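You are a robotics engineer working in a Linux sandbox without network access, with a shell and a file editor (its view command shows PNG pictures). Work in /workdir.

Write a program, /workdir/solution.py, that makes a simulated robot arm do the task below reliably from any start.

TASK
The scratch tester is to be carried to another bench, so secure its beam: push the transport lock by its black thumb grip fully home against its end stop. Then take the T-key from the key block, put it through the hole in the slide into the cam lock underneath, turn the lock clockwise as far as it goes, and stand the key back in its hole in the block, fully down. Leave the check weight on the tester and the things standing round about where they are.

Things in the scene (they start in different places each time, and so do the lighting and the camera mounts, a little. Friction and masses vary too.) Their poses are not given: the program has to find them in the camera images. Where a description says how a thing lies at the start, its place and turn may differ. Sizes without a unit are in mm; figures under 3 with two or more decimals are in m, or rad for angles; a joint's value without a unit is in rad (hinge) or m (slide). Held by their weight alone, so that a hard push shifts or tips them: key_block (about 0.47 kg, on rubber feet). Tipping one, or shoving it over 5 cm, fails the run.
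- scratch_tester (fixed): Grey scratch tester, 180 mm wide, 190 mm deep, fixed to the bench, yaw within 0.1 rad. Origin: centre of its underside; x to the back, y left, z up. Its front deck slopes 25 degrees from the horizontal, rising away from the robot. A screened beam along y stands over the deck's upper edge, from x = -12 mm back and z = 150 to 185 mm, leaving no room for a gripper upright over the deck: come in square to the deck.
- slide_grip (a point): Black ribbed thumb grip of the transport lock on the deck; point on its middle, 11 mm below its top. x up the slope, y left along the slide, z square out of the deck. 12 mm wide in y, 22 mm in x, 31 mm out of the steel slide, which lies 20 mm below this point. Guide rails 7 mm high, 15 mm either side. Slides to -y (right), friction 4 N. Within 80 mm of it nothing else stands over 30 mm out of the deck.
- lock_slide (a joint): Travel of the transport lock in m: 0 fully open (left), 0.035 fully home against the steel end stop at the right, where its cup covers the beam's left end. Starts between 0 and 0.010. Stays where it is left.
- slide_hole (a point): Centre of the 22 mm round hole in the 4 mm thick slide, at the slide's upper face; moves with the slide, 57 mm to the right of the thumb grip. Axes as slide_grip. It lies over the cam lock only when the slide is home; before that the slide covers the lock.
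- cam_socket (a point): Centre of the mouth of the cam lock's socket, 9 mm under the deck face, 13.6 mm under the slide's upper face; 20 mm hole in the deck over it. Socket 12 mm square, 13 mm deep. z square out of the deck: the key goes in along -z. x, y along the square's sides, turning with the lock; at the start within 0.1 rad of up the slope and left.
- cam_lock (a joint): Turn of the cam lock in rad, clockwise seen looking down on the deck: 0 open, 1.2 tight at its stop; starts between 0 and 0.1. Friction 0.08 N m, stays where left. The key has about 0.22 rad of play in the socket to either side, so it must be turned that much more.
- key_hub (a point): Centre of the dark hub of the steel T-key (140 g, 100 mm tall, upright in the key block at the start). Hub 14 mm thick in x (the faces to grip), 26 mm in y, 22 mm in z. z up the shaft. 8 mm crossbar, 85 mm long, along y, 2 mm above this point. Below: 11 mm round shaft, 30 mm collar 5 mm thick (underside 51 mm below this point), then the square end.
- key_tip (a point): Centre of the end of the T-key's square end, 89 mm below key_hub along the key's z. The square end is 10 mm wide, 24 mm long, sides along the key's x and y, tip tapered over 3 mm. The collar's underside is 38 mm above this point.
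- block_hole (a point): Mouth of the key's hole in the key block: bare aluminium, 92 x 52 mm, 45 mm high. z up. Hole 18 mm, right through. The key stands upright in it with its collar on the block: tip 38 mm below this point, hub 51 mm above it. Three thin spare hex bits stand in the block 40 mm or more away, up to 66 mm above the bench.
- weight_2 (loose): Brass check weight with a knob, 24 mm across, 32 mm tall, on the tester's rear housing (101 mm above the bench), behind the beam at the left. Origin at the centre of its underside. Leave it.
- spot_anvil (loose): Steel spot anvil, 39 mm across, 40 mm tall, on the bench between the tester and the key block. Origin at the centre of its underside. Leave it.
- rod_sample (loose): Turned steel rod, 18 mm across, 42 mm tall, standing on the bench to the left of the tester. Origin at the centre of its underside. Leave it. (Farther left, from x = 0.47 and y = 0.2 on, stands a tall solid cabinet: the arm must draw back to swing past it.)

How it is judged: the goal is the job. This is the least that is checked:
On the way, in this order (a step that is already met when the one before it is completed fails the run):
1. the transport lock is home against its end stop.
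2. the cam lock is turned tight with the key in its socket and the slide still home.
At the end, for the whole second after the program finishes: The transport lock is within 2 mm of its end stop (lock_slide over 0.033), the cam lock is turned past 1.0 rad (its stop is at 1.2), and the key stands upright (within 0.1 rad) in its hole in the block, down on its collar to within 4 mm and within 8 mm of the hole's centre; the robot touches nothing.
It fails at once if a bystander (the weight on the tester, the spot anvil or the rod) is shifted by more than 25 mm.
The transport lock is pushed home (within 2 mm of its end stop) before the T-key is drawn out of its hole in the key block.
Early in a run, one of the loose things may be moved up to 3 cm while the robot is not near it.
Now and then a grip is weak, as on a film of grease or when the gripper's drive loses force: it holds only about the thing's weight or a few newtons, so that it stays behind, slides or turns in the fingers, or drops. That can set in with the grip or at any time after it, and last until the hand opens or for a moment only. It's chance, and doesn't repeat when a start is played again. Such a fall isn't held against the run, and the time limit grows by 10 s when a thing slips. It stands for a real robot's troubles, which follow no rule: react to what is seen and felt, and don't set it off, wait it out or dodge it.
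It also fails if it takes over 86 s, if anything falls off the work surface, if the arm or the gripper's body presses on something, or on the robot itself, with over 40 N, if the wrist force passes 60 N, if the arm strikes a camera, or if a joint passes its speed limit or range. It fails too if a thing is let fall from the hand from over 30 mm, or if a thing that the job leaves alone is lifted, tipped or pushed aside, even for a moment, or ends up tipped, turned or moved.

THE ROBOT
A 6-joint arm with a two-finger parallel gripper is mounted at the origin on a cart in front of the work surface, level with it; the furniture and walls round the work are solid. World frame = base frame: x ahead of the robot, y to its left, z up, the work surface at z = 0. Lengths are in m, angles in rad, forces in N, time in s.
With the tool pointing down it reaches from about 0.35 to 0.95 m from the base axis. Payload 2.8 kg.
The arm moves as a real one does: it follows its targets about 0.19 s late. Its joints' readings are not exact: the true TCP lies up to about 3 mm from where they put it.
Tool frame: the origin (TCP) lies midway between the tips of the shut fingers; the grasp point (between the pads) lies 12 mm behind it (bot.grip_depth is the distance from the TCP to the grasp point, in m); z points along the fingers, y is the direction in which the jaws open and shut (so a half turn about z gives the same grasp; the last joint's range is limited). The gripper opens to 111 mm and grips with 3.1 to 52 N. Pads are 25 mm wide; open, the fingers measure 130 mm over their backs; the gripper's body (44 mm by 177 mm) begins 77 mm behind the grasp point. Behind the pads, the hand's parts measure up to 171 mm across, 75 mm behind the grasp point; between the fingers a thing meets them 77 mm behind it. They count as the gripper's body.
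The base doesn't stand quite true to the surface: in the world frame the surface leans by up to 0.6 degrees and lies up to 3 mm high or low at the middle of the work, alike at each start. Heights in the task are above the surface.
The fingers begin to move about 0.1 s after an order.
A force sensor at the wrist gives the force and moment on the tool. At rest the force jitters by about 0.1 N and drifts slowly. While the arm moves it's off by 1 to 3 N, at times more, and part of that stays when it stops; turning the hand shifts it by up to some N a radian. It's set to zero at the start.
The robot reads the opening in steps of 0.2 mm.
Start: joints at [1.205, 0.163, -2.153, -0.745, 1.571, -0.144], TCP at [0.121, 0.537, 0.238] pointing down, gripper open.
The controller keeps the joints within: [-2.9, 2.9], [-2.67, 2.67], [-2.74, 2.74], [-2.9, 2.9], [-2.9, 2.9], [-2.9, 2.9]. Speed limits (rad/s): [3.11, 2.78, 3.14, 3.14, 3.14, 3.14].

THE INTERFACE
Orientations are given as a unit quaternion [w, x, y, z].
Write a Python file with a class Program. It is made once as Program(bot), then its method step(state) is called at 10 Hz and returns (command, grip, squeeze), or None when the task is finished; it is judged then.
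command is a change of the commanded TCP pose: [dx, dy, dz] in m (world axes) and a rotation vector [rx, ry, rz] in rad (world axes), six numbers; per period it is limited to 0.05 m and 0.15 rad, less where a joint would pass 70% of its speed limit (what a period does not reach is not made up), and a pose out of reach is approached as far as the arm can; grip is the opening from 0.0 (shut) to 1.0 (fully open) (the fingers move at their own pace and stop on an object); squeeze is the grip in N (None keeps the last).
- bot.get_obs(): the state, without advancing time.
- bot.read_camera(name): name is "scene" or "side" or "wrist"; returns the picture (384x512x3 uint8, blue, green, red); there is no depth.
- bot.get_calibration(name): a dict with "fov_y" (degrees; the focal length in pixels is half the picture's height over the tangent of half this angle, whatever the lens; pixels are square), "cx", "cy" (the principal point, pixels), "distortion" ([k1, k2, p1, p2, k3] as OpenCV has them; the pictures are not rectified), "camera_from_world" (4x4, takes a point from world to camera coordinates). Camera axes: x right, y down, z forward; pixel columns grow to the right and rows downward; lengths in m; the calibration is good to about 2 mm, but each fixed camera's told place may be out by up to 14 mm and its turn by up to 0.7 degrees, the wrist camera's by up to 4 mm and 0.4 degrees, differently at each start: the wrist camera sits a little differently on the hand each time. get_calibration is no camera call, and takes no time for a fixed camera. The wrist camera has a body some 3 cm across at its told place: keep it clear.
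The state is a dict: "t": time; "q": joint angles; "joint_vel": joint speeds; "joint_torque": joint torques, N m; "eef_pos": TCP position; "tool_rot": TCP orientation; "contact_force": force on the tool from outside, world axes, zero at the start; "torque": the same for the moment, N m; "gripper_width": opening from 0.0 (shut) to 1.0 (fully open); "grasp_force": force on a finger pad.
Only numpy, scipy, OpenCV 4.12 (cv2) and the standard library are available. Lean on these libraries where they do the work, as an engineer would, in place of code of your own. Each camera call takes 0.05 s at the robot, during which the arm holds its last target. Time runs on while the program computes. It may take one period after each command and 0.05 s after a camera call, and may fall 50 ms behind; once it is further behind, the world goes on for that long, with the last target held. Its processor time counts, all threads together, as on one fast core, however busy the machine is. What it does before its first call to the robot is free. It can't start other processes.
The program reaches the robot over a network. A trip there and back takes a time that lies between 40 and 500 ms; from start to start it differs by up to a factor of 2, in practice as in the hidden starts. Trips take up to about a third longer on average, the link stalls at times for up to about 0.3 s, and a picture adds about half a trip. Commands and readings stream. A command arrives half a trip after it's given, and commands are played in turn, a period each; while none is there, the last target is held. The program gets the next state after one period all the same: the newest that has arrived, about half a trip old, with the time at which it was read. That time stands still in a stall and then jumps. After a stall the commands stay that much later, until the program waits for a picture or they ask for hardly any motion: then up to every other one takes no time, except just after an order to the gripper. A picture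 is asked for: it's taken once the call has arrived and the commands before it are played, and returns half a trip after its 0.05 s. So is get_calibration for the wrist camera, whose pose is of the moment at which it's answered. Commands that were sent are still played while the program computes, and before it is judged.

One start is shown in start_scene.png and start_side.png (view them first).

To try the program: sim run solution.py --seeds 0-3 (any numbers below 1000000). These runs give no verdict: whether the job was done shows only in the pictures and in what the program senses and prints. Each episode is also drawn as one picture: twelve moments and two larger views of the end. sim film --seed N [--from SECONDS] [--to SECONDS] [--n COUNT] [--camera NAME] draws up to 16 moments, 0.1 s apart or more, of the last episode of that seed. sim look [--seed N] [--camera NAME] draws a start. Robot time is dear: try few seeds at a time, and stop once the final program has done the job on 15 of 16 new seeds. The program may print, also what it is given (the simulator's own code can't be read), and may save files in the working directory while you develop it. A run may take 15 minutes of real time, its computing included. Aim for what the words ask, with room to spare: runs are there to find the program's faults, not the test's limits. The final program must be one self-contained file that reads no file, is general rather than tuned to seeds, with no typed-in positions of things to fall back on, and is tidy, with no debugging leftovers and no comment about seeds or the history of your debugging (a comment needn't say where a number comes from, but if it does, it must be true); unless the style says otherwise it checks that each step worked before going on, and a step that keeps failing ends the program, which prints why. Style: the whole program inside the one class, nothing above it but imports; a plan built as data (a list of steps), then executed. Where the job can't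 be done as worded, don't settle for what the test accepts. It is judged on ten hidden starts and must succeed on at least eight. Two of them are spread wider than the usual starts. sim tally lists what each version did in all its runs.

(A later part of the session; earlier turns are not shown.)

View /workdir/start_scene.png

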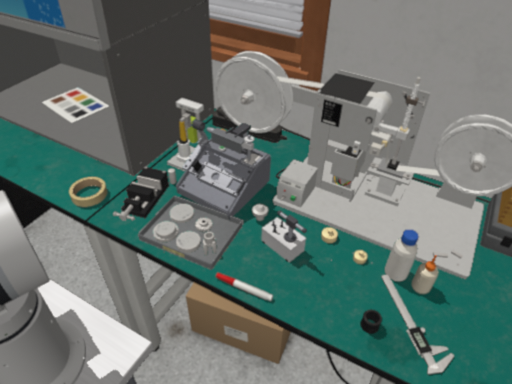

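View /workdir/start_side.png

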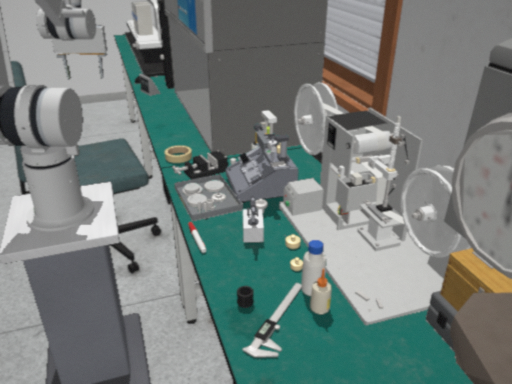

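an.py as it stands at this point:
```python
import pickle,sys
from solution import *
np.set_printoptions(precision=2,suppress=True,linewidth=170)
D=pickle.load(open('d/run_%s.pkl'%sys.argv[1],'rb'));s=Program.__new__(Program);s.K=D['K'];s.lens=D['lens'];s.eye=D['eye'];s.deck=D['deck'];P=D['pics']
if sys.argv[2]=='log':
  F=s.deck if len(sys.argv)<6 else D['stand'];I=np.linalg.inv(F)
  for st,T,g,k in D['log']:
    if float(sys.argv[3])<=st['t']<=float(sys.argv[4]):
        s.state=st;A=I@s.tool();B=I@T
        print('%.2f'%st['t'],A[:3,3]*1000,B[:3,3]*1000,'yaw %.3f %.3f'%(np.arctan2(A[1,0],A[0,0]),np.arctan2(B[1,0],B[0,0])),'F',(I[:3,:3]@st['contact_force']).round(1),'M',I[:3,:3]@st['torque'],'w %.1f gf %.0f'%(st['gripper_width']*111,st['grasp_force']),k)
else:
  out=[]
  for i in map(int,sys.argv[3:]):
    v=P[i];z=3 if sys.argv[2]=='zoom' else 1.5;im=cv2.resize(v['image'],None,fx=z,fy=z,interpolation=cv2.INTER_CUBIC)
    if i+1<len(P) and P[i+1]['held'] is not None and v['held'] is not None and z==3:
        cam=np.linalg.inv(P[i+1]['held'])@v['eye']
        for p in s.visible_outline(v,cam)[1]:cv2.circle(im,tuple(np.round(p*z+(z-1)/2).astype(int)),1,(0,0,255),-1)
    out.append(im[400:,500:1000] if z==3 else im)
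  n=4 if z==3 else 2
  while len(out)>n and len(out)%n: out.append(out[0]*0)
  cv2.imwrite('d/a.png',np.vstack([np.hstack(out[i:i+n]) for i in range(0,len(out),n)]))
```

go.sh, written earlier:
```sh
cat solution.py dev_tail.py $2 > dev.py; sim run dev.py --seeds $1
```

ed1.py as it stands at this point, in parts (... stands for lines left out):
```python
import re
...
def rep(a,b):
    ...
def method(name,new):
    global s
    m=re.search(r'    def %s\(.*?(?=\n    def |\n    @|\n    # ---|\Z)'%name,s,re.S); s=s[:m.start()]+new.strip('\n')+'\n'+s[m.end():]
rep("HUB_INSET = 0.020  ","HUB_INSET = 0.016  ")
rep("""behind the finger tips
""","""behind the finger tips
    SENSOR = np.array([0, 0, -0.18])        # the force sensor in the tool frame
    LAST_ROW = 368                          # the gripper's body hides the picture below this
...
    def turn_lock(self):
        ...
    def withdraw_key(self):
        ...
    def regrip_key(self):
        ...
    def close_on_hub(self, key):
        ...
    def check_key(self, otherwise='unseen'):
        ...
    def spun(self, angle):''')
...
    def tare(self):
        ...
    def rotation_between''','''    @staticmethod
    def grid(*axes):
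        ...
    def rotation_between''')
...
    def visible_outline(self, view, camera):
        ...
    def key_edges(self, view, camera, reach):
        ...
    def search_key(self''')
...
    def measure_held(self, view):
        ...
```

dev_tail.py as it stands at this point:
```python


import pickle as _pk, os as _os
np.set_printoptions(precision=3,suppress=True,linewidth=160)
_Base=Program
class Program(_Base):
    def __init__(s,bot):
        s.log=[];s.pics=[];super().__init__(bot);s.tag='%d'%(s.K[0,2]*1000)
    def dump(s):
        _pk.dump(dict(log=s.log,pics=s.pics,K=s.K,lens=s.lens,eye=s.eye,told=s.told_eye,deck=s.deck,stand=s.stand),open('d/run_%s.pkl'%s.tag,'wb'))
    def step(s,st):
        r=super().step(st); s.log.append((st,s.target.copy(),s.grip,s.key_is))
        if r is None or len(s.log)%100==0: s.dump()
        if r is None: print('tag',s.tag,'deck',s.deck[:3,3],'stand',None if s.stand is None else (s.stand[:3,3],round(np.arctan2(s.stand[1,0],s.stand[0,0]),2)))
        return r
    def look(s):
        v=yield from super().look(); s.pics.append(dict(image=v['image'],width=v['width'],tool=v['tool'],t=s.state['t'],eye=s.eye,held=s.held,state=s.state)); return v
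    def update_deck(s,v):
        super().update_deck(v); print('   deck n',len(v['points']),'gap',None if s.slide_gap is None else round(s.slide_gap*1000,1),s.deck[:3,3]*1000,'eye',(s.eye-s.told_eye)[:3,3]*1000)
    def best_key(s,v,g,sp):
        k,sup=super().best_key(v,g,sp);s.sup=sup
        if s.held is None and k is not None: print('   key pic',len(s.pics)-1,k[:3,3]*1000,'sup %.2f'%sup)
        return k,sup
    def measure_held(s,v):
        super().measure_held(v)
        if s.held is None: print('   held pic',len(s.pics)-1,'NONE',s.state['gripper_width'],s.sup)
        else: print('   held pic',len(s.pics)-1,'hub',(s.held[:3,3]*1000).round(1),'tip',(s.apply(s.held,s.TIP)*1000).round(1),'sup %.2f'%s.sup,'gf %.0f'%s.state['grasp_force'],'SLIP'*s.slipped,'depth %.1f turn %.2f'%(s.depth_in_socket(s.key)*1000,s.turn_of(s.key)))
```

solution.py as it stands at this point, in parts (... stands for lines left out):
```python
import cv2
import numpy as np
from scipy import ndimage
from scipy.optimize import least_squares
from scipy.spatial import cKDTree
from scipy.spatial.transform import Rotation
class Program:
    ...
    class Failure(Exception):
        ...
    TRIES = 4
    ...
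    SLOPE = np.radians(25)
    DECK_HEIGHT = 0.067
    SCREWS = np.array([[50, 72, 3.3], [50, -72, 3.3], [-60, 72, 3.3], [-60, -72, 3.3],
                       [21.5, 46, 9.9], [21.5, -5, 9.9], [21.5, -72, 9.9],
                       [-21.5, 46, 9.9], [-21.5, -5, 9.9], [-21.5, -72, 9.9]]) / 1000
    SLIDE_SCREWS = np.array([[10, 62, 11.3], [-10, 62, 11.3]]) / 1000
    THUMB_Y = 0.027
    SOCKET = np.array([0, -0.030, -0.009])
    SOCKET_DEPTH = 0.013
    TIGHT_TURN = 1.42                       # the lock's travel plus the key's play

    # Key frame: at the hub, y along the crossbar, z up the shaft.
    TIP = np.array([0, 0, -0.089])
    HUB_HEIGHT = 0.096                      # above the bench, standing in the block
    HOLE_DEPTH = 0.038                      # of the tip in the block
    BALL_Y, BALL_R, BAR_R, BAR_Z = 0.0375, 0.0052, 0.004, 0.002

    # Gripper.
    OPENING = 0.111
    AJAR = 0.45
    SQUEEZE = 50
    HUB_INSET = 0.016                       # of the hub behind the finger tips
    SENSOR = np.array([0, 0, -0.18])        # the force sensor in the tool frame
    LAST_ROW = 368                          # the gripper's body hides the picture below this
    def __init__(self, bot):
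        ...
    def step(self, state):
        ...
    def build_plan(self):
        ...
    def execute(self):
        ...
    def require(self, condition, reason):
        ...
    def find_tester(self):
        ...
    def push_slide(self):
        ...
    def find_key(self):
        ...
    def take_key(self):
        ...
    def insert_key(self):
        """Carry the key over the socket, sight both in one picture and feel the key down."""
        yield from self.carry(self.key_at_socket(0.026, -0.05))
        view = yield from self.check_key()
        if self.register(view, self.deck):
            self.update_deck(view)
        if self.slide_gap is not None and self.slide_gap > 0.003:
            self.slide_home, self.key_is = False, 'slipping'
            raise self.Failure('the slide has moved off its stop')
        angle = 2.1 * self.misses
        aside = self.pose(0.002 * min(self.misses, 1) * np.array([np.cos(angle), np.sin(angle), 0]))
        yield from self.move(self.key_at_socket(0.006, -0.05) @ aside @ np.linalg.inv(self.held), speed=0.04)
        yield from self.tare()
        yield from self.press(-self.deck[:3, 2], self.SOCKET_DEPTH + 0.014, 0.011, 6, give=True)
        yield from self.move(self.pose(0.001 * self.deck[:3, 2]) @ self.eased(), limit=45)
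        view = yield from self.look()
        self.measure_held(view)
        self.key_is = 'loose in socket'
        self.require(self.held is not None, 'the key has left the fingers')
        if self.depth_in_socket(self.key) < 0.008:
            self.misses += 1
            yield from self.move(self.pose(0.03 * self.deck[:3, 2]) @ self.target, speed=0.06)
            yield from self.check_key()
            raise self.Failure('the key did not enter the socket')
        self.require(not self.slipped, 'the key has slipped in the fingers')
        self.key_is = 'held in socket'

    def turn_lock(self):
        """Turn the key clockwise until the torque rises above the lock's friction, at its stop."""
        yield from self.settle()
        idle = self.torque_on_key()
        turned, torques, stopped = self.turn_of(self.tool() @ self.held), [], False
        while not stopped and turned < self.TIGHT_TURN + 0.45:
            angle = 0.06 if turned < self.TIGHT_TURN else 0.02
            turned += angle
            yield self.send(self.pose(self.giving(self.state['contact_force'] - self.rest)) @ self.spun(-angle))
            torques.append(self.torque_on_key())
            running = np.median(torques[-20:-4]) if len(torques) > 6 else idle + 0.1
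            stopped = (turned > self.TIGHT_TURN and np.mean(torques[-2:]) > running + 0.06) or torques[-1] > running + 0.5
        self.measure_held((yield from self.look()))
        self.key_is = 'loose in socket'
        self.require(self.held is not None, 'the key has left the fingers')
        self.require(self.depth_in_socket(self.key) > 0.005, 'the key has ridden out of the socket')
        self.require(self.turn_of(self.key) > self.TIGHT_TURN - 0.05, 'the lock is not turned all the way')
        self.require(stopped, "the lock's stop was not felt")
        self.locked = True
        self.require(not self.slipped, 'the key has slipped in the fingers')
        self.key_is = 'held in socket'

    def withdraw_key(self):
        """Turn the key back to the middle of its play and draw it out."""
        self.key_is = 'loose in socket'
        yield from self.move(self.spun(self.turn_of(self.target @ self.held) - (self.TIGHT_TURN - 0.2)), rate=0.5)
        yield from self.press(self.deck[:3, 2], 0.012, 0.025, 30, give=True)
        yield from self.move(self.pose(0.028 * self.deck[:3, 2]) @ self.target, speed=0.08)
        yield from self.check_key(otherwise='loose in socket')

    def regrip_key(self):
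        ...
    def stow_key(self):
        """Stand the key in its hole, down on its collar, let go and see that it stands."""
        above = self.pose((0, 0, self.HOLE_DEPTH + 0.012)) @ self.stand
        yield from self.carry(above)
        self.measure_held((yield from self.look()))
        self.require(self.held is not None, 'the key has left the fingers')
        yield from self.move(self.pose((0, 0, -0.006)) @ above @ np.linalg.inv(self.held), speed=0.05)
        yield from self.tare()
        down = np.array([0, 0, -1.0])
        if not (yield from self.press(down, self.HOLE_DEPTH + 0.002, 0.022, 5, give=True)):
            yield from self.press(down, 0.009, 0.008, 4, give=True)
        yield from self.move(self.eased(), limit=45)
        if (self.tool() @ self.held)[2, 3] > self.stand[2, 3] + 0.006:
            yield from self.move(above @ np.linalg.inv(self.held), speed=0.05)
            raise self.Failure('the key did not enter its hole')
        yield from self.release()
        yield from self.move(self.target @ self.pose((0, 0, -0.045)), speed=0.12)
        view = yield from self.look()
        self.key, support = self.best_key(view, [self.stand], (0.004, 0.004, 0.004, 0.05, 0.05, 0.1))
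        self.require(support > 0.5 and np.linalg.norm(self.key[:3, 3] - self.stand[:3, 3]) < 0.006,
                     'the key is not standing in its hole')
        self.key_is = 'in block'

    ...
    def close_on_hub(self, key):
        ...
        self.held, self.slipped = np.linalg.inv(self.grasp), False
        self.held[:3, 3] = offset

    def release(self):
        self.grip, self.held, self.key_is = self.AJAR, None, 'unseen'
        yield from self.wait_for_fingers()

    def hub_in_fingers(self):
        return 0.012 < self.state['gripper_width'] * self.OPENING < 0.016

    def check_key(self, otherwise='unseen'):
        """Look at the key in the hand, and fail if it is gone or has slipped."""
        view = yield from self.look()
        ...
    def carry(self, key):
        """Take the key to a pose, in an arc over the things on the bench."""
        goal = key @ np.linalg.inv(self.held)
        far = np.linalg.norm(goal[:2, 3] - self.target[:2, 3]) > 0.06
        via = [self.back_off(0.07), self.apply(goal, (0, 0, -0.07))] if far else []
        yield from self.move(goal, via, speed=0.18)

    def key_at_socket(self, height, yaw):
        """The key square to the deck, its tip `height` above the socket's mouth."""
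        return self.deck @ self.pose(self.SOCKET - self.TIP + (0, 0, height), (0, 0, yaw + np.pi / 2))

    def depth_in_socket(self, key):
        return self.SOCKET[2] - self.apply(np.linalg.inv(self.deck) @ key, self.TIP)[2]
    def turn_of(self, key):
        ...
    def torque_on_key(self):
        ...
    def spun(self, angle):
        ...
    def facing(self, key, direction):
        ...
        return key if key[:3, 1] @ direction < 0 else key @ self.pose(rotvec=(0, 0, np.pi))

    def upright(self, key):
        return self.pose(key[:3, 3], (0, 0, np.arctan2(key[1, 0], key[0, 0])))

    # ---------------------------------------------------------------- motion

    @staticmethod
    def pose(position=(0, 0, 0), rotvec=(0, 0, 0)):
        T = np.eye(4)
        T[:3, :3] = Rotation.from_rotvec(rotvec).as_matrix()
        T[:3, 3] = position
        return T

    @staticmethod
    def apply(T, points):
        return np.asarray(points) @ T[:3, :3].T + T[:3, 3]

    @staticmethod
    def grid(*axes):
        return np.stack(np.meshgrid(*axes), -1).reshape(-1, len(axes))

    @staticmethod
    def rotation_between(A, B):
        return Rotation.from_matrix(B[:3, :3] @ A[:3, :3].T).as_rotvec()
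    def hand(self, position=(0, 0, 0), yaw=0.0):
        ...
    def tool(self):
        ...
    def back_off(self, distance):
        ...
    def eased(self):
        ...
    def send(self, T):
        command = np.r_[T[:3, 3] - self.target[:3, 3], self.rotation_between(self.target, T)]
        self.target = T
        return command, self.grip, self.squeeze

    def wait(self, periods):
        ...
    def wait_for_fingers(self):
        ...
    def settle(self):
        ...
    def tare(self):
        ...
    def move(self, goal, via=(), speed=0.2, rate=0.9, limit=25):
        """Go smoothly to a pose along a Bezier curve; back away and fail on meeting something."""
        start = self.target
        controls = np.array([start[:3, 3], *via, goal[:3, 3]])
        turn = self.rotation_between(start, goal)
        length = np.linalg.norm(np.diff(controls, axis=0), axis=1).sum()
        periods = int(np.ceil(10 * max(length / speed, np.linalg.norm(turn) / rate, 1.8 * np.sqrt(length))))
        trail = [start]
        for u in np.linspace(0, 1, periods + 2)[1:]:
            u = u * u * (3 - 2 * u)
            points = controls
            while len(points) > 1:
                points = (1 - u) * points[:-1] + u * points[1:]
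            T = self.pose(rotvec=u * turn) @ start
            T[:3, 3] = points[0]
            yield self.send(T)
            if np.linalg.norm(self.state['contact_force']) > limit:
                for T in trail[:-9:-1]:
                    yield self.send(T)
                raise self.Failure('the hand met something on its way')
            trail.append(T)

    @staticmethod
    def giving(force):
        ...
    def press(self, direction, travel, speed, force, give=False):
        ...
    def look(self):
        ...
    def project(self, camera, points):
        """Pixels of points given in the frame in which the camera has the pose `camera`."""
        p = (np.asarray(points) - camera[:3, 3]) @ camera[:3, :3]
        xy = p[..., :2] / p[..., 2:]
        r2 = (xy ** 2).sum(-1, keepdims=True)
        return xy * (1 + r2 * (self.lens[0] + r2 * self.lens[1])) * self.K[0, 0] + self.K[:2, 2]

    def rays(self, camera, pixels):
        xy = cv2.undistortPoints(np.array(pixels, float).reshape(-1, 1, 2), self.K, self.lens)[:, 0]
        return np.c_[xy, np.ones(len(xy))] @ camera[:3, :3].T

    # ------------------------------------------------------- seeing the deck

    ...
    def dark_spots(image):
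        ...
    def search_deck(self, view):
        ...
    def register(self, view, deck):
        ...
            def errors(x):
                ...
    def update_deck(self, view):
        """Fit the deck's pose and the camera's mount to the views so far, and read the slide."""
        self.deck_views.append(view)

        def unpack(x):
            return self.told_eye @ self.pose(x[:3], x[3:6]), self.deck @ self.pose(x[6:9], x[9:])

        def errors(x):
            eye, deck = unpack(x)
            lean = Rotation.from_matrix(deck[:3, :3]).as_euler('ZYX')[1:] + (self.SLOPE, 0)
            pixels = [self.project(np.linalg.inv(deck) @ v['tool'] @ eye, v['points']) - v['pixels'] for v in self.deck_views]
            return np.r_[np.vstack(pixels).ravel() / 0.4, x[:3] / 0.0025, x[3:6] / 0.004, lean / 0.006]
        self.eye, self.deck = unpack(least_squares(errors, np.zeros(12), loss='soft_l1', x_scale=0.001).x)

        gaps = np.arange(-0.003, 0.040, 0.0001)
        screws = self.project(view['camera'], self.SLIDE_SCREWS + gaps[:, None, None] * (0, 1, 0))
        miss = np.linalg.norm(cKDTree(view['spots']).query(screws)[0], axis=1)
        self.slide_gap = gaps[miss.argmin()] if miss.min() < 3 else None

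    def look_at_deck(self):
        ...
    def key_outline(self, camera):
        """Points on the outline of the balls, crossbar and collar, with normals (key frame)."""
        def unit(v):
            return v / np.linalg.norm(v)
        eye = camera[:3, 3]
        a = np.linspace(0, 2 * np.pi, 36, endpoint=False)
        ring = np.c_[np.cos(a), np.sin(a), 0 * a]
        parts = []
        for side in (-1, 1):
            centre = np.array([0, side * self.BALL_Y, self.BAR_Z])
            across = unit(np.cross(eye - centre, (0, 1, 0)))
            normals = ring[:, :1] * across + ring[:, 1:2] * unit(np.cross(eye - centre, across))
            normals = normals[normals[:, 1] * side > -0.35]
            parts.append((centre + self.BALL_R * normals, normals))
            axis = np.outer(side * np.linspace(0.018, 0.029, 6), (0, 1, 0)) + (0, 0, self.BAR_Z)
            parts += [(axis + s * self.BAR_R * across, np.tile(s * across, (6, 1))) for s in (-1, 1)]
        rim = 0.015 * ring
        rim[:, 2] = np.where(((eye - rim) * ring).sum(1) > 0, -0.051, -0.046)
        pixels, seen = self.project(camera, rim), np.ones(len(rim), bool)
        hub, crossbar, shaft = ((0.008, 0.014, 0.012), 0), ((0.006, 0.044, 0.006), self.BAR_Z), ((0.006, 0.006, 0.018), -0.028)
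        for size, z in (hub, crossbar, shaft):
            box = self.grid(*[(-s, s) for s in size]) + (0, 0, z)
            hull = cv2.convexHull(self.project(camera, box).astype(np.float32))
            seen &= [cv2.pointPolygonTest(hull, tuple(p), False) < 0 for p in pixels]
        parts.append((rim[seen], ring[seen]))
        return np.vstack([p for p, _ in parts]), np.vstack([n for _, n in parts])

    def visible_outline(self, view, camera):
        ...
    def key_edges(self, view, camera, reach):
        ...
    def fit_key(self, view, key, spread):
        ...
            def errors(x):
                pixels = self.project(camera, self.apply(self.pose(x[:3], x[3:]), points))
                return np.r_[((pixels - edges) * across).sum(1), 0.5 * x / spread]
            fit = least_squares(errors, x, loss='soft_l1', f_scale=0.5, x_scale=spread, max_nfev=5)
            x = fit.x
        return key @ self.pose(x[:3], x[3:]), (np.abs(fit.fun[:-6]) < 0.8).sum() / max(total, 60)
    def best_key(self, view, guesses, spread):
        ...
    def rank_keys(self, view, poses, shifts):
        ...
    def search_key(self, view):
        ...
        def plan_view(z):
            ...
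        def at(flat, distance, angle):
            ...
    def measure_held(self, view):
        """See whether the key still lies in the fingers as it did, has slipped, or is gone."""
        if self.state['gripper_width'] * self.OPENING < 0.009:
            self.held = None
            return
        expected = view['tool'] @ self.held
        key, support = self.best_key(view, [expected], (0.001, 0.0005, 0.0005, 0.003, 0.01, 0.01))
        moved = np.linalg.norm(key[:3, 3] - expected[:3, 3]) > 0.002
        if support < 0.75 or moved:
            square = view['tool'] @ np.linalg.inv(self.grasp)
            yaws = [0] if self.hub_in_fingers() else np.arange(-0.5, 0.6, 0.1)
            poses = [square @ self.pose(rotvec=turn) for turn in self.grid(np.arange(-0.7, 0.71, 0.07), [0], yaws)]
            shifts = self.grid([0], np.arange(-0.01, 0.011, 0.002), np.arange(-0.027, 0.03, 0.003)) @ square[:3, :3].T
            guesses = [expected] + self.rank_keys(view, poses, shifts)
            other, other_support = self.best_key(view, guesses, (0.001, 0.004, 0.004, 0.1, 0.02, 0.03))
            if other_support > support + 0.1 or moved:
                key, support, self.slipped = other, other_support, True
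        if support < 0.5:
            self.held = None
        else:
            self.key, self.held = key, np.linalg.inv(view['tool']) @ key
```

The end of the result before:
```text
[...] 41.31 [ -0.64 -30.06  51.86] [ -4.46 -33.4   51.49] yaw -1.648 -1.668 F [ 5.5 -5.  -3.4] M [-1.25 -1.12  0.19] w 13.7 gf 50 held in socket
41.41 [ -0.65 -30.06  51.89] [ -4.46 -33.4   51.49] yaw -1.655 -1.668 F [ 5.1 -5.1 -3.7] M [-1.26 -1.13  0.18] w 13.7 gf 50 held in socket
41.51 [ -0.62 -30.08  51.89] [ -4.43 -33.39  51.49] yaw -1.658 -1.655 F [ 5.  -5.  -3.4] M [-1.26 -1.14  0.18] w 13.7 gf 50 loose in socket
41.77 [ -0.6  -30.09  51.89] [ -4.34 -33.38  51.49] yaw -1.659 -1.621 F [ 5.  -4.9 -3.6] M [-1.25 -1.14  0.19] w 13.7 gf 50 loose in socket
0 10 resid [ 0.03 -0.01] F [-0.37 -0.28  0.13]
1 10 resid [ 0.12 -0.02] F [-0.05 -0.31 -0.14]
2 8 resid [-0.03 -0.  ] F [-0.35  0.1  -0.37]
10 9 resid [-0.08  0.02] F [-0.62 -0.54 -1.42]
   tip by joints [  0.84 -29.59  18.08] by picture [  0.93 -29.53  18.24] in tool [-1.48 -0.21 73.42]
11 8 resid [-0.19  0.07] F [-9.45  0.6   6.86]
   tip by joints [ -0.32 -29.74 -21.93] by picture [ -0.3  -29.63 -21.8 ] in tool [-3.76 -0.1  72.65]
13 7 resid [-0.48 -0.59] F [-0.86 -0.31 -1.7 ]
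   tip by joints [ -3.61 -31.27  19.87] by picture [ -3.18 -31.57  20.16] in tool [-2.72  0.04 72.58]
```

```bash
cd /workdir; cat > t8.py <<'E'
import pickle,sys
from solution import *
np.set_printoptions(precision=2,suppress=True,linewidth=170)
for f,idx in (('run_s3',(4,7,8,15,5,9,10)),('ex2_1',(5,6,7,8))):
  D=pickle.load(open('d/%s.pkl'%f,'rb'));s=Program.__new__(Program);s.K=D['K'];s.lens=D['lens'];s.eye=D['eye'];P=D['pics']
  for i in idx:
    v=P[i];image=v['image'];b, g, r = cv2.split(np.sqrt(cv2.GaussianBlur(image.astype(np.float32), (0, 0), 0.7)));v['colour']=cv2.merge([(b + g + r) / 3, g - r, (b - r) / 2])
    if f=='ex2_1': v['width']=.05 if i<7 else .014; k0=D['key'] if i<8 else v['tool']@np.linalg.inv(P[7]['tool'])@D['key']
    else: k0=D['stand'] if v['held'] is None else v['tool']@P[i+1]['held']
    k,sup=s.fit_key(v,k0,np.array([.002,.002,.002,.05,.05,.05]));cam=np.linalg.inv(k)@v['tool']@s.eye
    p,e,n,_=s.key_edges(v,cam,2);col=p[:,2]<-.04;ball=~col&(abs(p[:,1])>.032)
    def err(x):
        q=p.copy();q[col,:2]*=1+x[6]/.015;c=np.c_[0*p[:,0],np.sign(p[:,1])*s.BALL_Y,0*p[:,0]+.002];q[ball]+=((p-c)*x[7]/s.BALL_R)[ball]
        return np.r_[((s.project(cam,s.apply(s.pose(x[:3],x[3:6]),q))-e)*n).sum(1),x[6:]/.003]
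    r=least_squares(err,np.zeros(8),loss='soft_l1',f_scale=.3,x_scale=.001);k2=k@s.pose(r.x[:3],r.x[3:6])
    print(f,i,col.sum(),'lean',k[:2,2]*1000,'free shape',r.x[6:]*1000,k2[:2,2]*1000,k2[2,3]*1000)
E
python3 t8.py
```

```text
run_s3 4 20 lean [-1.65 -9.9 ] free shape [-0.34  0.2 ] [-3.19  1.3 ] 98.34402367105551
run_s3 7 20 lean [ -2.99 -12.49] free shape [-0.38  0.15] [-3.8  -1.39] 98.54455708000177
run_s3 8 21 lean [ -2.52 -15.17] free shape [-0.42  0.15] [-3.44 -2.25] 98.38237829095516
run_s3 15 20 lean [-2.72 -5.11] free shape [-0.28  0.2 ] [-3.87  3.69] 97.7638509148257
run_s3 5 12 lean [ -2.66 -11.35] free shape [-0.3   0.19] [-3.85  2.41] 147.90324990767206
run_s3 9 10 lean [ -4.05 -14.08] free shape [-0.33  0.18] [-5.41  0.46] 147.58243473830203
run_s3 10 12 lean [-427.65   -2.91] free shape [-0.09  0.15] [-432.34   -2.9 ] 161.59309751436146
ex2_1 5 21 lean [-5.76 -8.93] free shape [-0.4   0.08] [-5.99  0.14] 98.0474973139788
ex2_1 6 20 lean [-9.71  4.3 ] free shape [-0.38  0.15] [-9.09 13.1 ] 97.54627470368241
ex2_1 7 10 lean [-11.16  -0.53] free shape [-0.1   0.18] [-10.89   4.56] 97.1645331201791
ex2_1 8 9 lean [-14.77   9.18] free shape [-0.03  0.22] [-13.8   12.92] 177.25378612096583
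```

```bash
cd /workdir; cat > edlib.py <<'E'
import re
s=open('solution.py').read()
def rep(a,b):
    global s
    assert s.count(a)==1,(s.count(a),a); s=s.replace(a,b)
def method(name,new):
    global s
    m=re.search(r'    def %s\(.*?(?=\n    def |\n    @|\n    # ---|\Z)'%name,s,re.S); s=s[:m.start()]+new.strip('\n')+'\n'+s[m.end():]
def save(): open('solution.py','w').write(s)
E
cat > ed2.py <<'E'
from edlib import *
rep("BALL_Y, BALL_R, BAR_R, BAR_Z = 0.0375, 0.0052, 0.004, 0.002","BALL_Y, BAR_Z = 0.0375, 0.002\n    BALL_R, BAR_R, COLLAR_R = 0.00535, 0.004, 0.01465       # as they show in the pictures")
rep("rim = 0.015 * ring","rim = self.COLLAR_R * ring")
rep("""                return np.r_[((pixels - edges) * across).sum(1), 0.5 * x / spread]
            fit = least_squares(errors, x, loss='soft_l1', f_scale=0.5, x_scale=spread, max_nfev=5)
            x = fit.x
        return key @ self.pose(x[:3], x[3:]), (np.abs(fit.fun[:-6]) < 0.8).sum() / max(total, 60)""",
"""                return np.r_[self.robust(((pixels - edges) * across).sum(1) / 0.5), x / spread]
            fit = least_squares(errors, x, x_scale=spread, max_nfev=6)
            x = fit.x
        return key @ self.pose(x[:3], x[3:]), (np.abs(fit.fun[:-6]) < self.robust(1.6)).sum() / max(total, 60)""")
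rep("np.r_[np.vstack(pixels).ravel() / 0.4,","np.r_[self.robust(np.vstack(pixels).ravel() / 0.4),")
rep("least_squares(errors, np.zeros(12), loss='soft_l1', x_scale=0.001)","least_squares(errors, np.zeros(12), x_scale=0.001)")
rep('''    def rays(self''','''    @staticmethod
    def robust(errors):
        """Errors reshaped for a soft L1 loss, so that the priors fitted with them stay quadratic."""
        return errors * np.sqrt(2 / (1 + np.hypot(1, errors)))

    def rays(self''')
rep("""        key, support = self.best_key(view, [expected], (0.001, 0.0005, 0.0005, 0.003, 0.01, 0.01))
        moved = np.linalg.norm(key[:3, 3] - expected[:3, 3]) > 0.002
        if support < 0.75 or moved:
""","""        key, support = self.best_key(view, [expected], (0.001, 0.001, 0.001, 0.015, 0.01, 0.01))
        if support < 0.75:
""")
rep("""            if other_support > support + 0.1 or moved:
                key, support, self.slipped = other, other_support, True
        if support < 0.5:
            self.held = None
        else:
            self.key, self.held = key, np.linalg.inv(view['tool']) @ key
""","""            if other_support > support + 0.05:
                key, support = other, other_support
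        if support < 0.5:
            self.held = None
            return
        self.key, self.held = key, np.linalg.inv(view['tool']) @ key
        slip = self.grasp @ self.held
        self.slipped = np.linalg.norm(slip[:3, 3]) > 0.005 or np.linalg.norm(self.rotation_between(np.eye(4), slip)) > 0.1
""")
method('settle','''
    def settle(self, periods=8):
        """Wait until the arm is at rest on its target, or for as long as that normally takes."""
        yield from self.wait(3)
        for _ in range(periods):
            off = np.linalg.norm(self.state['eef_pos'] - self.target[:3, 3])
            touching = np.linalg.norm(self.state['contact_force'] - self.rest) > 4
            if np.abs(self.state['joint_vel']).max() < 0.02 and (off < 0.001 or touching):
                return
            yield from self.wait(1)
''')
rep("""        yield from self.press(-self.deck[:3, 2], self.SOCKET_DEPTH + 0.014, 0.011, 6, give=True)
        yield from self.move(self.pose(0.001 * self.deck[:3, 2]) @ self.eased(), limit=45)
""","""        yield from self.seat(-self.deck[:3, 2], self.SOCKET_DEPTH + 0.006, 0.011)
""")
rep("""        down = np.array([0, 0, -1.0])
        if not (yield from self.press(down, self.HOLE_DEPTH + 0.002, 0.022, 5, give=True)):
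            yield from self.press(down, 0.009, 0.008, 4, give=True)
        yield from self.move(self.eased(), limit=45)
""","""        yield from self.seat(np.array([0, 0, -1.0]), self.HOLE_DEPTH + 0.006, 0.02)
""")
rep('''    def key_at_socket''','''    def seat(self, direction, travel, speed):
        """Lower the key onto a seat expected after `travel`, slowly at the last, and ease off."""
        if not (yield from self.press(direction, travel - 0.003, speed, 6, give=True)):
            yield from self.press(direction, 0.009, 0.005, 4, give=True)
        yield self.send(self.pose(-0.0005 * direction) @ self.eased())

    def key_at_socket''')
rep("""        self.target = T
        return command""","""        self.target = T
        return command""")
rep("""                raise self.Failure('the hand met something on its way')
""","""                raise self.Failure('the hand met something on its way')
            if self.key_is in ('held', 'slipping') and self.fingers_empty():
                self.held, self.key_is = None, 'unseen'
                raise self.Failure('the key has dropped')
""")
rep("        if self.state['gripper_width'] * self.OPENING < 0.009:","        if self.fingers_empty():")
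rep('''    def hub_in_fingers''','''    def fingers_empty(self):
        return self.state['gripper_width'] * self.OPENING < 0.006

    def hub_in_fingers''')
rep("    TIGHT_TURN = 1.42                       # the lock's travel plus the key's play","    LOCK_TRAVEL, KEY_PLAY = 1.2, 0.22")
rep("        turned, torques, stopped =","        tight = self.LOCK_TRAVEL + self.KEY_PLAY\n        turned, torques, stopped =")
rep("(self.TIGHT_TURN - 0.2)","self.LOCK_TRAVEL")
import edlib; edlib.s=edlib.s.replace("self.TIGHT_TURN - 0.05","tight").replace("self.TIGHT_TURN","tight")
rep("running + 0.06","running + 0.07")
save()
E
python3 ed2.py
sed -i "s/s.tag='%d'%(s.K\[0,2\]\*1000)/s.tag='%d'%len([f for f in _os.listdir('d') if f.startswith('run_')])/" dev_tail.py
python3 - <<'E'
s=open('/workdir/dev_tail.py').read()
s=s.replace("        if r is None or len","        if s.grip==0 and len(s.log)>2 and s.key_is!='unseen' and abs(st['grasp_force']-s.log[-2][0]['grasp_force'])>4 and s.log[-2][0]['grasp_force']>10: print('   !! grasp force',round(st['t'],1),round(st['grasp_force'],1),round(st['gripper_width']*111,1))\n        if r is None or len")
open('/workdir/dev_tail.py','w').write(s)
E
sh go.sh 4-7
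```

```text
seed 4: ran (43.84 s, 1.67 s of it while the program computed)
  peaks (forces smoothed over 0.04 s; joint_speed as a share of its limit): {'wrist_N': 16.76, 'joint_speed': 0.48}
  printed:
       deck n 10 gap 25.3 [609.799 -45.826  58.605] eye [-0.    -0.001 -0.   ]
    4.4 s: find tester: done
       deck n 10 gap 25.6 [610.024 -44.225  60.301] eye [-1.026 -0.516  0.007]
       deck n 8 gap 0.7 [610.134 -44.278  60.239] eye [-0.896 -0.343  0.013]
    14.3 s: push slide: done
       key pic 3 [ 538.053 -290.029   88.889] sup 0.49
       key pic 4 [ 559.036 -265.24    96.31 ] sup 0.33
       key pic 5 [ 538.86  -293.059   89.831] sup 0.53
    21.4 s: find key: the key is not in sight
       key pic 6 [ 537.941 -290.141   89.008] sup 0.47
       key pic 7 [ 562.439 -268.955   99.997] sup 0.33
       key pic 8 [ 538.008 -292.575   94.769] sup 0.57
    28.2 s: find key: the key is not in sight
       key pic 9 [ 538.332 -289.799   88.838] sup 0.46
       key pic 10 [ 561.46  -268.347   99.23 ] sup 0.35
       key pic 11 [ 539.015 -293.132   88.837] sup 0.52
    35.2 s: find key: the key is not in sight
       key pic 12 [ 537.893 -290.279   89.245] sup 0.45
       key pic 13 [ 560.511 -268.555   99.713] sup 0.40
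       key pic 14 [ 538.727 -292.951   90.524] sup 0.55
    42.4 s: find key: the key is not in sight
    Giving up: 'find key' failed 4 times.
    tag 2 deck [ 0.61  -0.044  0.06 ] stand None
seed 5: stopped at 23.12 s: the program stopped with an error, or used up its computing time (23.12 s, 0.35 s of it while the program computed)
  peaks (forces smoothed over 0.04 s; joint_speed as a share of its limit): {'wrist_N': 17.59, 'joint_speed': 0.47}
  printed:
    Traceback (most recent call last):
      File "/workdir/dev.py", line 742, in step
        r=super().step(st); s.log.append((st,s.target.copy(),s.grip,s.key_is))
      File "/workdir/dev.py", line 78, in step
        return next(self.script, None)
      File "/workdir/dev.py", line 106, in execute
        yield from action()
      File "/workdir/dev.py", line 186, in take_key
        yield from self.check_key()
      File "/workdir/dev.py", line 313, in check_key
        self.measure_held(view)
        ~~~~~~~~~~~~~~~~~^^^^^^
      File "/workdir/dev.py", line 758, in measure_held
        else: print('   held pic',len(s.pics)-1,'hub',(s.held[:3,3]*1000).round(1),'tip',(s.apply(s.held,s.TIP)*1000).round(1),'sup %.2f'%s.sup,'gf %.0f'%s.state['grasp_force'],'SLIP'*s.slipped,'depth %.1f turn %.2f'%(s.depth_in_socket(s.key)*1000,s.turn_of(s.key)))
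                                                                                                                                                                                 ~~~~~~^~~~~~~~~~
    TypeError: can't multiply sequence by non-int of type 'numpy.bool'
       deck n 10 gap 26.0 [617.292 -42.095  59.615] eye [-0.    -0.001 -0.   ]
    4.4 s: find tester: done
       deck n 10 gap 26.3 [618.342 -38.079  61.532] eye [-2.997 -1.452  0.01 ]
       deck n 8 gap 0.6 [618.751 -38.097  61.493] eye [-2.3   -1.007  0.216]
    14.4 s: push slide: done
       key pic 3 [ 528.878 -372.166   91.221] sup 0.95
    16.9 s: find key: done
       key pic 4 [ 528.467 -372.562   95.595] sup 0.90
seed 6: stopped at 23.12 s: the program stopped with an error, or used up its computing time (23.12 s, 0.31 s of it while the program computed)
  peaks (forces smoothed over 0.04 s; joint_speed as a share of its limit): {'wrist_N': 16.34, 'joint_speed': 0.51}
  printed:
    Traceback (most recent call last):
      File "/workdir/dev.py", line 742, in step
        r=super().step(st); s.log.append((st,s.target.copy(),s.grip,s.key_is))
      File "/workdir/dev.py", line 78, in step
        return next(self.script, None)
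      File "/workdir/dev.py", line 106, in execute
        yield from action()
      File "/workdir/dev.py", line 186, in take_key
        yield from self.check_key()
      File "/workdir/dev.py", line 313, in check_key
        self.measure_held(view)
        ~~~~~~~~~~~~~~~~~^^^^^^
      File "/workdir/dev.py", line 758, in measure_held
        else: print('   held pic',len(s.pics)-1,'hub',(s.held[:3,3]*1000).round(1),'tip',(s.apply(s.held,s.TIP)*1000).round(1),'sup %.2f'%s.sup,'gf %.0f'%s.state['grasp_force'],'SLIP'*s.slipped,'depth %.1f turn %.2f'%(s.depth_in_socket(s.key)*1000,s.turn_of(s.key)))
                                                                                                                                                                                 ~~~~~~^~~~~~~~~~
    TypeError: can't multiply sequence by non-int of type 'numpy.bool'
       deck n 10 gap 26.5 [601.247 -50.975  63.691] eye [ 0.    -0.001  0.   ]
    4.4 s: find tester: done
       deck n 10 gap 26.5 [602.15  -50.648  65.53 ] eye [-0.065 -1.192 -0.01 ]
       deck n 8 gap 0.6 [602.169 -50.5    65.566] eye [ 0.21  -1.518  0.089]
    14.5 s: push slide: done
       key pic 3 [ 428.111 -297.309   95.417] sup 0.93
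    16.9 s: find key: done
       key pic 4 [ 428.697 -298.324   98.611] sup 0.98
seed 7: stopped at 23.33 s: the program stopped with an error, or used up its computing time (23.33 s, 0.29 s of it while the program computed)
  peaks (forces smoothed over 0.04 s; joint_speed as a share of its limit): {'wrist_N': 16.42, 'joint_speed': 0.48}
  printed:
    Traceback (most recent call last):
      File "/workdir/dev.py", line 742, in step
        r=super().step(st); s.log.append((st,s.target.copy(),s.grip,s.key_is))
      File "/workdir/dev.py", line 78, in step
        return next(self.script, None)
      File "/workdir/dev.py", line 106, in execute
        yield from action()
      File "/workdir/dev.py", line 186, in take_key
        yield from self.check_key()
      File "/workdir/dev.py", line 313, in check_key
        self.measure_held(view)
        ~~~~~~~~~~~~~~~~~^^^^^^
      File "/workdir/dev.py", line 758, in measure_held
        else: print('   held pic',len(s.pics)-1,'hub',(s.held[:3,3]*1000).round(1),'tip',(s.apply(s.held,s.TIP)*1000).round(1),'sup %.2f'%s.sup,'gf %.0f'%s.state['grasp_force'],'SLIP'*s.slipped,'depth %.1f turn %.2f'%(s.depth_in_socket(s.key)*1000,s.turn_of(s.key)))
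                                                                                                                                                                                 ~~~~~~^~~~~~~~~~
    TypeError: can't multiply sequence by non-int of type 'numpy.bool'
       deck n 9 gap 25.5 [607.595 -35.358  62.58 ] eye [-0. -0.  0.]
    4.5 s: find tester: done
       deck n 10 gap 26.1 [607.521 -34.884  64.024] eye [-0.354  0.019  0.003]
       deck n 8 gap 0.8 [607.76  -35.125  64.043] eye [-0.112  0.818 -0.096]
    15.0 s: push slide: done
       key pic 3 [ 419.528 -326.33    92.467] sup 0.80
    17.6 s: find key: done
       key pic 4 [ 416.205 -326.648   97.643] sup 0.94
seed 4 drawn, picture: /workdir/pics/film_10_4.png
seed 5 drawn, picture: /workdir/pics/film_10_5.png
seed 6 drawn, picture: /workdir/pics/film_10_6.png
seed 7 drawn, picture: /workdir/pics/film_10_7.png
4 run
```

```bash
cd /workdir; sed -i "s/'SLIP'\*s.slipped/'SLIP'*int(s.slipped)/" dev_tail.py; python3 an.py 2 pics 3 4 5 2
```

View /workdir/d/a.png

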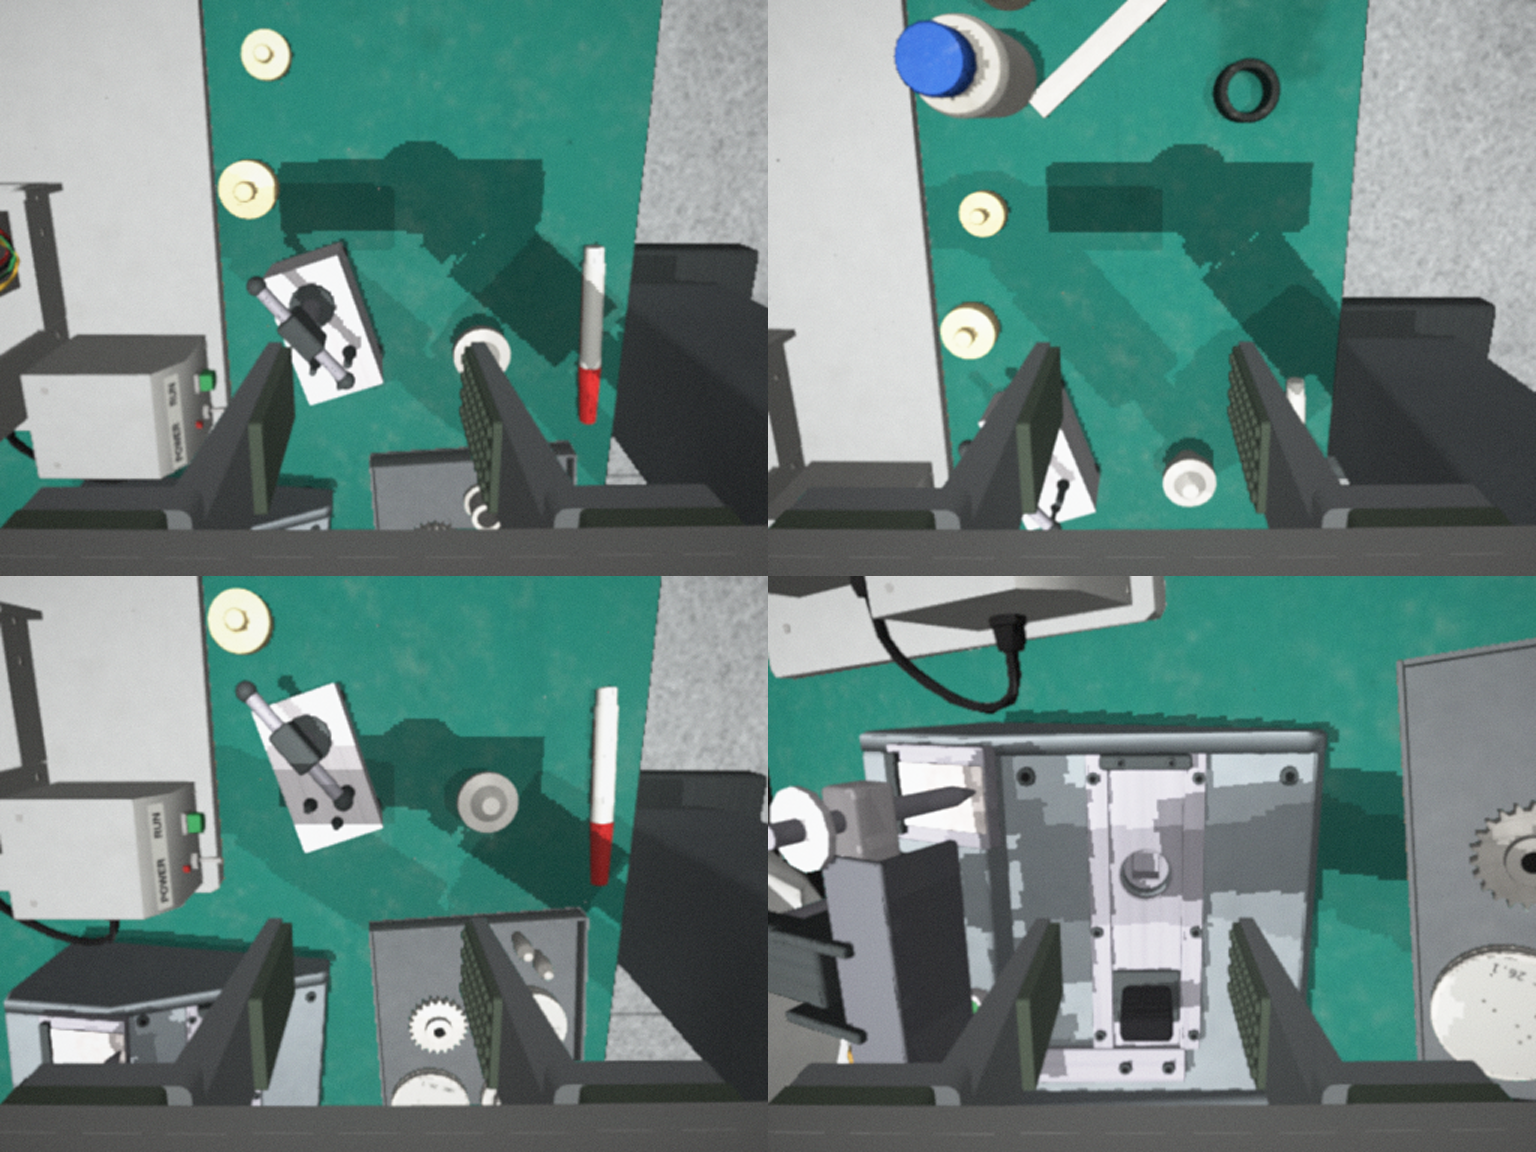

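```bash
cd /workdir; cat > lib.py <<'E'
import pickle,sys,time
from solution import *
np.set_printoptions(precision=2,suppress=True,linewidth=170)
def load(n):
    D=pickle.load(open('d/run_%s.pkl'%n,'rb'));s=Program.__new__(Program);s.K=D['K'];s.lens=D['lens'];s.eye=D['eye'];s.deck=D['deck'];s.stand=D['stand'];s.told_eye=D['told'];P=D['pics'];s.grasp=s.hand((0,0,-s.HUB_INSET),-np.pi/2)
    for v in P:
        image=v['image'];b, g, r = cv2.split(np.sqrt(cv2.GaussianBlur(image.astype(np.float32), (0, 0), 0.7)));v['colour']=cv2.merge([(b + g + r) / 3, g - r, (b - r) / 2]);v['spots']=s.dark_spots(image)
    return s,P,D
def crop(s,v,k,z=5,n=600):
    im=cv2.resize(v['image'],None,fx=z,fy=z,interpolation=cv2.INTER_CUBIC);cam=np.linalg.inv(k)@v['tool']@s.eye
    for p in s.visible_outline(v,cam)[1]:cv2.circle(im,tuple(np.round(p*z+(z-1)/2).astype(int)),1,(0,0,255),-1)
    return cv2.getRectSubPix(im,(n,n),tuple(s.project(cam,[0,0,-0.01])*z))
E
cat > t9.py <<'E'
from lib import *
s,P,D=load(2);out=[]
for i in(3,5):
    v=P[i];C=s.search_key(v);R=[s.fit_key(v,k,np.array((0.005, 0.005, 0.003, 0.01, 0.01, 0.1))) for k in C]
    for k,(k2,sup) in zip(C,R):print(k[:3,3]*1000,k2[:3,3]*1000,sup)
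    j=np.argmax([r[1] for r in R]);out+=[crop(s,v,C[j],n=500),crop(s,v,R[j][0],n=500)]
cv2.imwrite('d/a.png',np.hstack(out))
for n in ('s3',2):
    s,P,D=load(n);g=np.abs(np.diff(P[3]['image'][335:,230:280].astype(float).mean(1),axis=0)).sum(1);row=335.5+g.argmax();r=s.rays(s.eye,[(256,row)])[0];e=s.eye[:3,3];print(row,e*1000,[(e+r*(z-e[2])/r[2])[0]*1000 for z in(-.089,-.12,-.13,-.14)],s.K[1,2],Rotation.from_matrix(s.eye[:3,:3]).as_rotvec())
E
python3 t9.py
```

View /workdir/d/a.png

```text
[ 536.57 -293.66   96.  ] [ 538.05 -290.03   88.89] 0.4945054945054945
[ 680.57 -319.16   96.  ] [ 682.46 -322.48   99.06] 0.1518987341772152
[ 697.07 -275.66   96.  ] [ 698.85 -274.34   99.43] 0.1827956989247312
[ 653.57 -275.66   96.  ] [ 649.8  -276.12  100.86] 0.2755102040816326
[ 644.57 -277.16   96.  ] [ 641.54 -275.39   93.56] 0.2268041237113402
[ 559.07 -241.16   96.  ] [ 561.47 -238.67   95.31] 0.31666666666666665
[ 536.57 -293.92   96.  ] [ 538.86 -293.06   89.83] 0.5348837209302325
[ 640.07 -266.92   96.  ] [ 643.14 -265.44   87.82] 0.2222222222222222
[ 682.07 -319.42   96.  ] [ 685.79 -316.63   88.36] 0.24705882352941178
[ 436.07 -146.92   96.  ] [ 433.83 -137.51   78.63] 0.5333333333333333
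[ 427.07 -133.42   96.  ] [ 427.08 -135.91   97.16] 0.4603174603174603
[470.57 -98.92  96.  ] [465.17 -96.09  95.17] 0.4126984126984127
370.5 [  77.61    1.81 -162.62] [np.float64(15.127136316427043), np.float64(41.43755304457294), np.float64(49.92478424720065), np.float64(58.41201544982837)] 190.37921645460568 [-0.22 -0.22  1.56]
352.5 [  77.09    2.12 -162.35] [np.float64(19.60298182778001), np.float64(43.8976705130736), np.float64(51.7346668631683), np.float64(59.571663213263015)] 190.37921645460568 [-0.22 -0.22  1.56]
```

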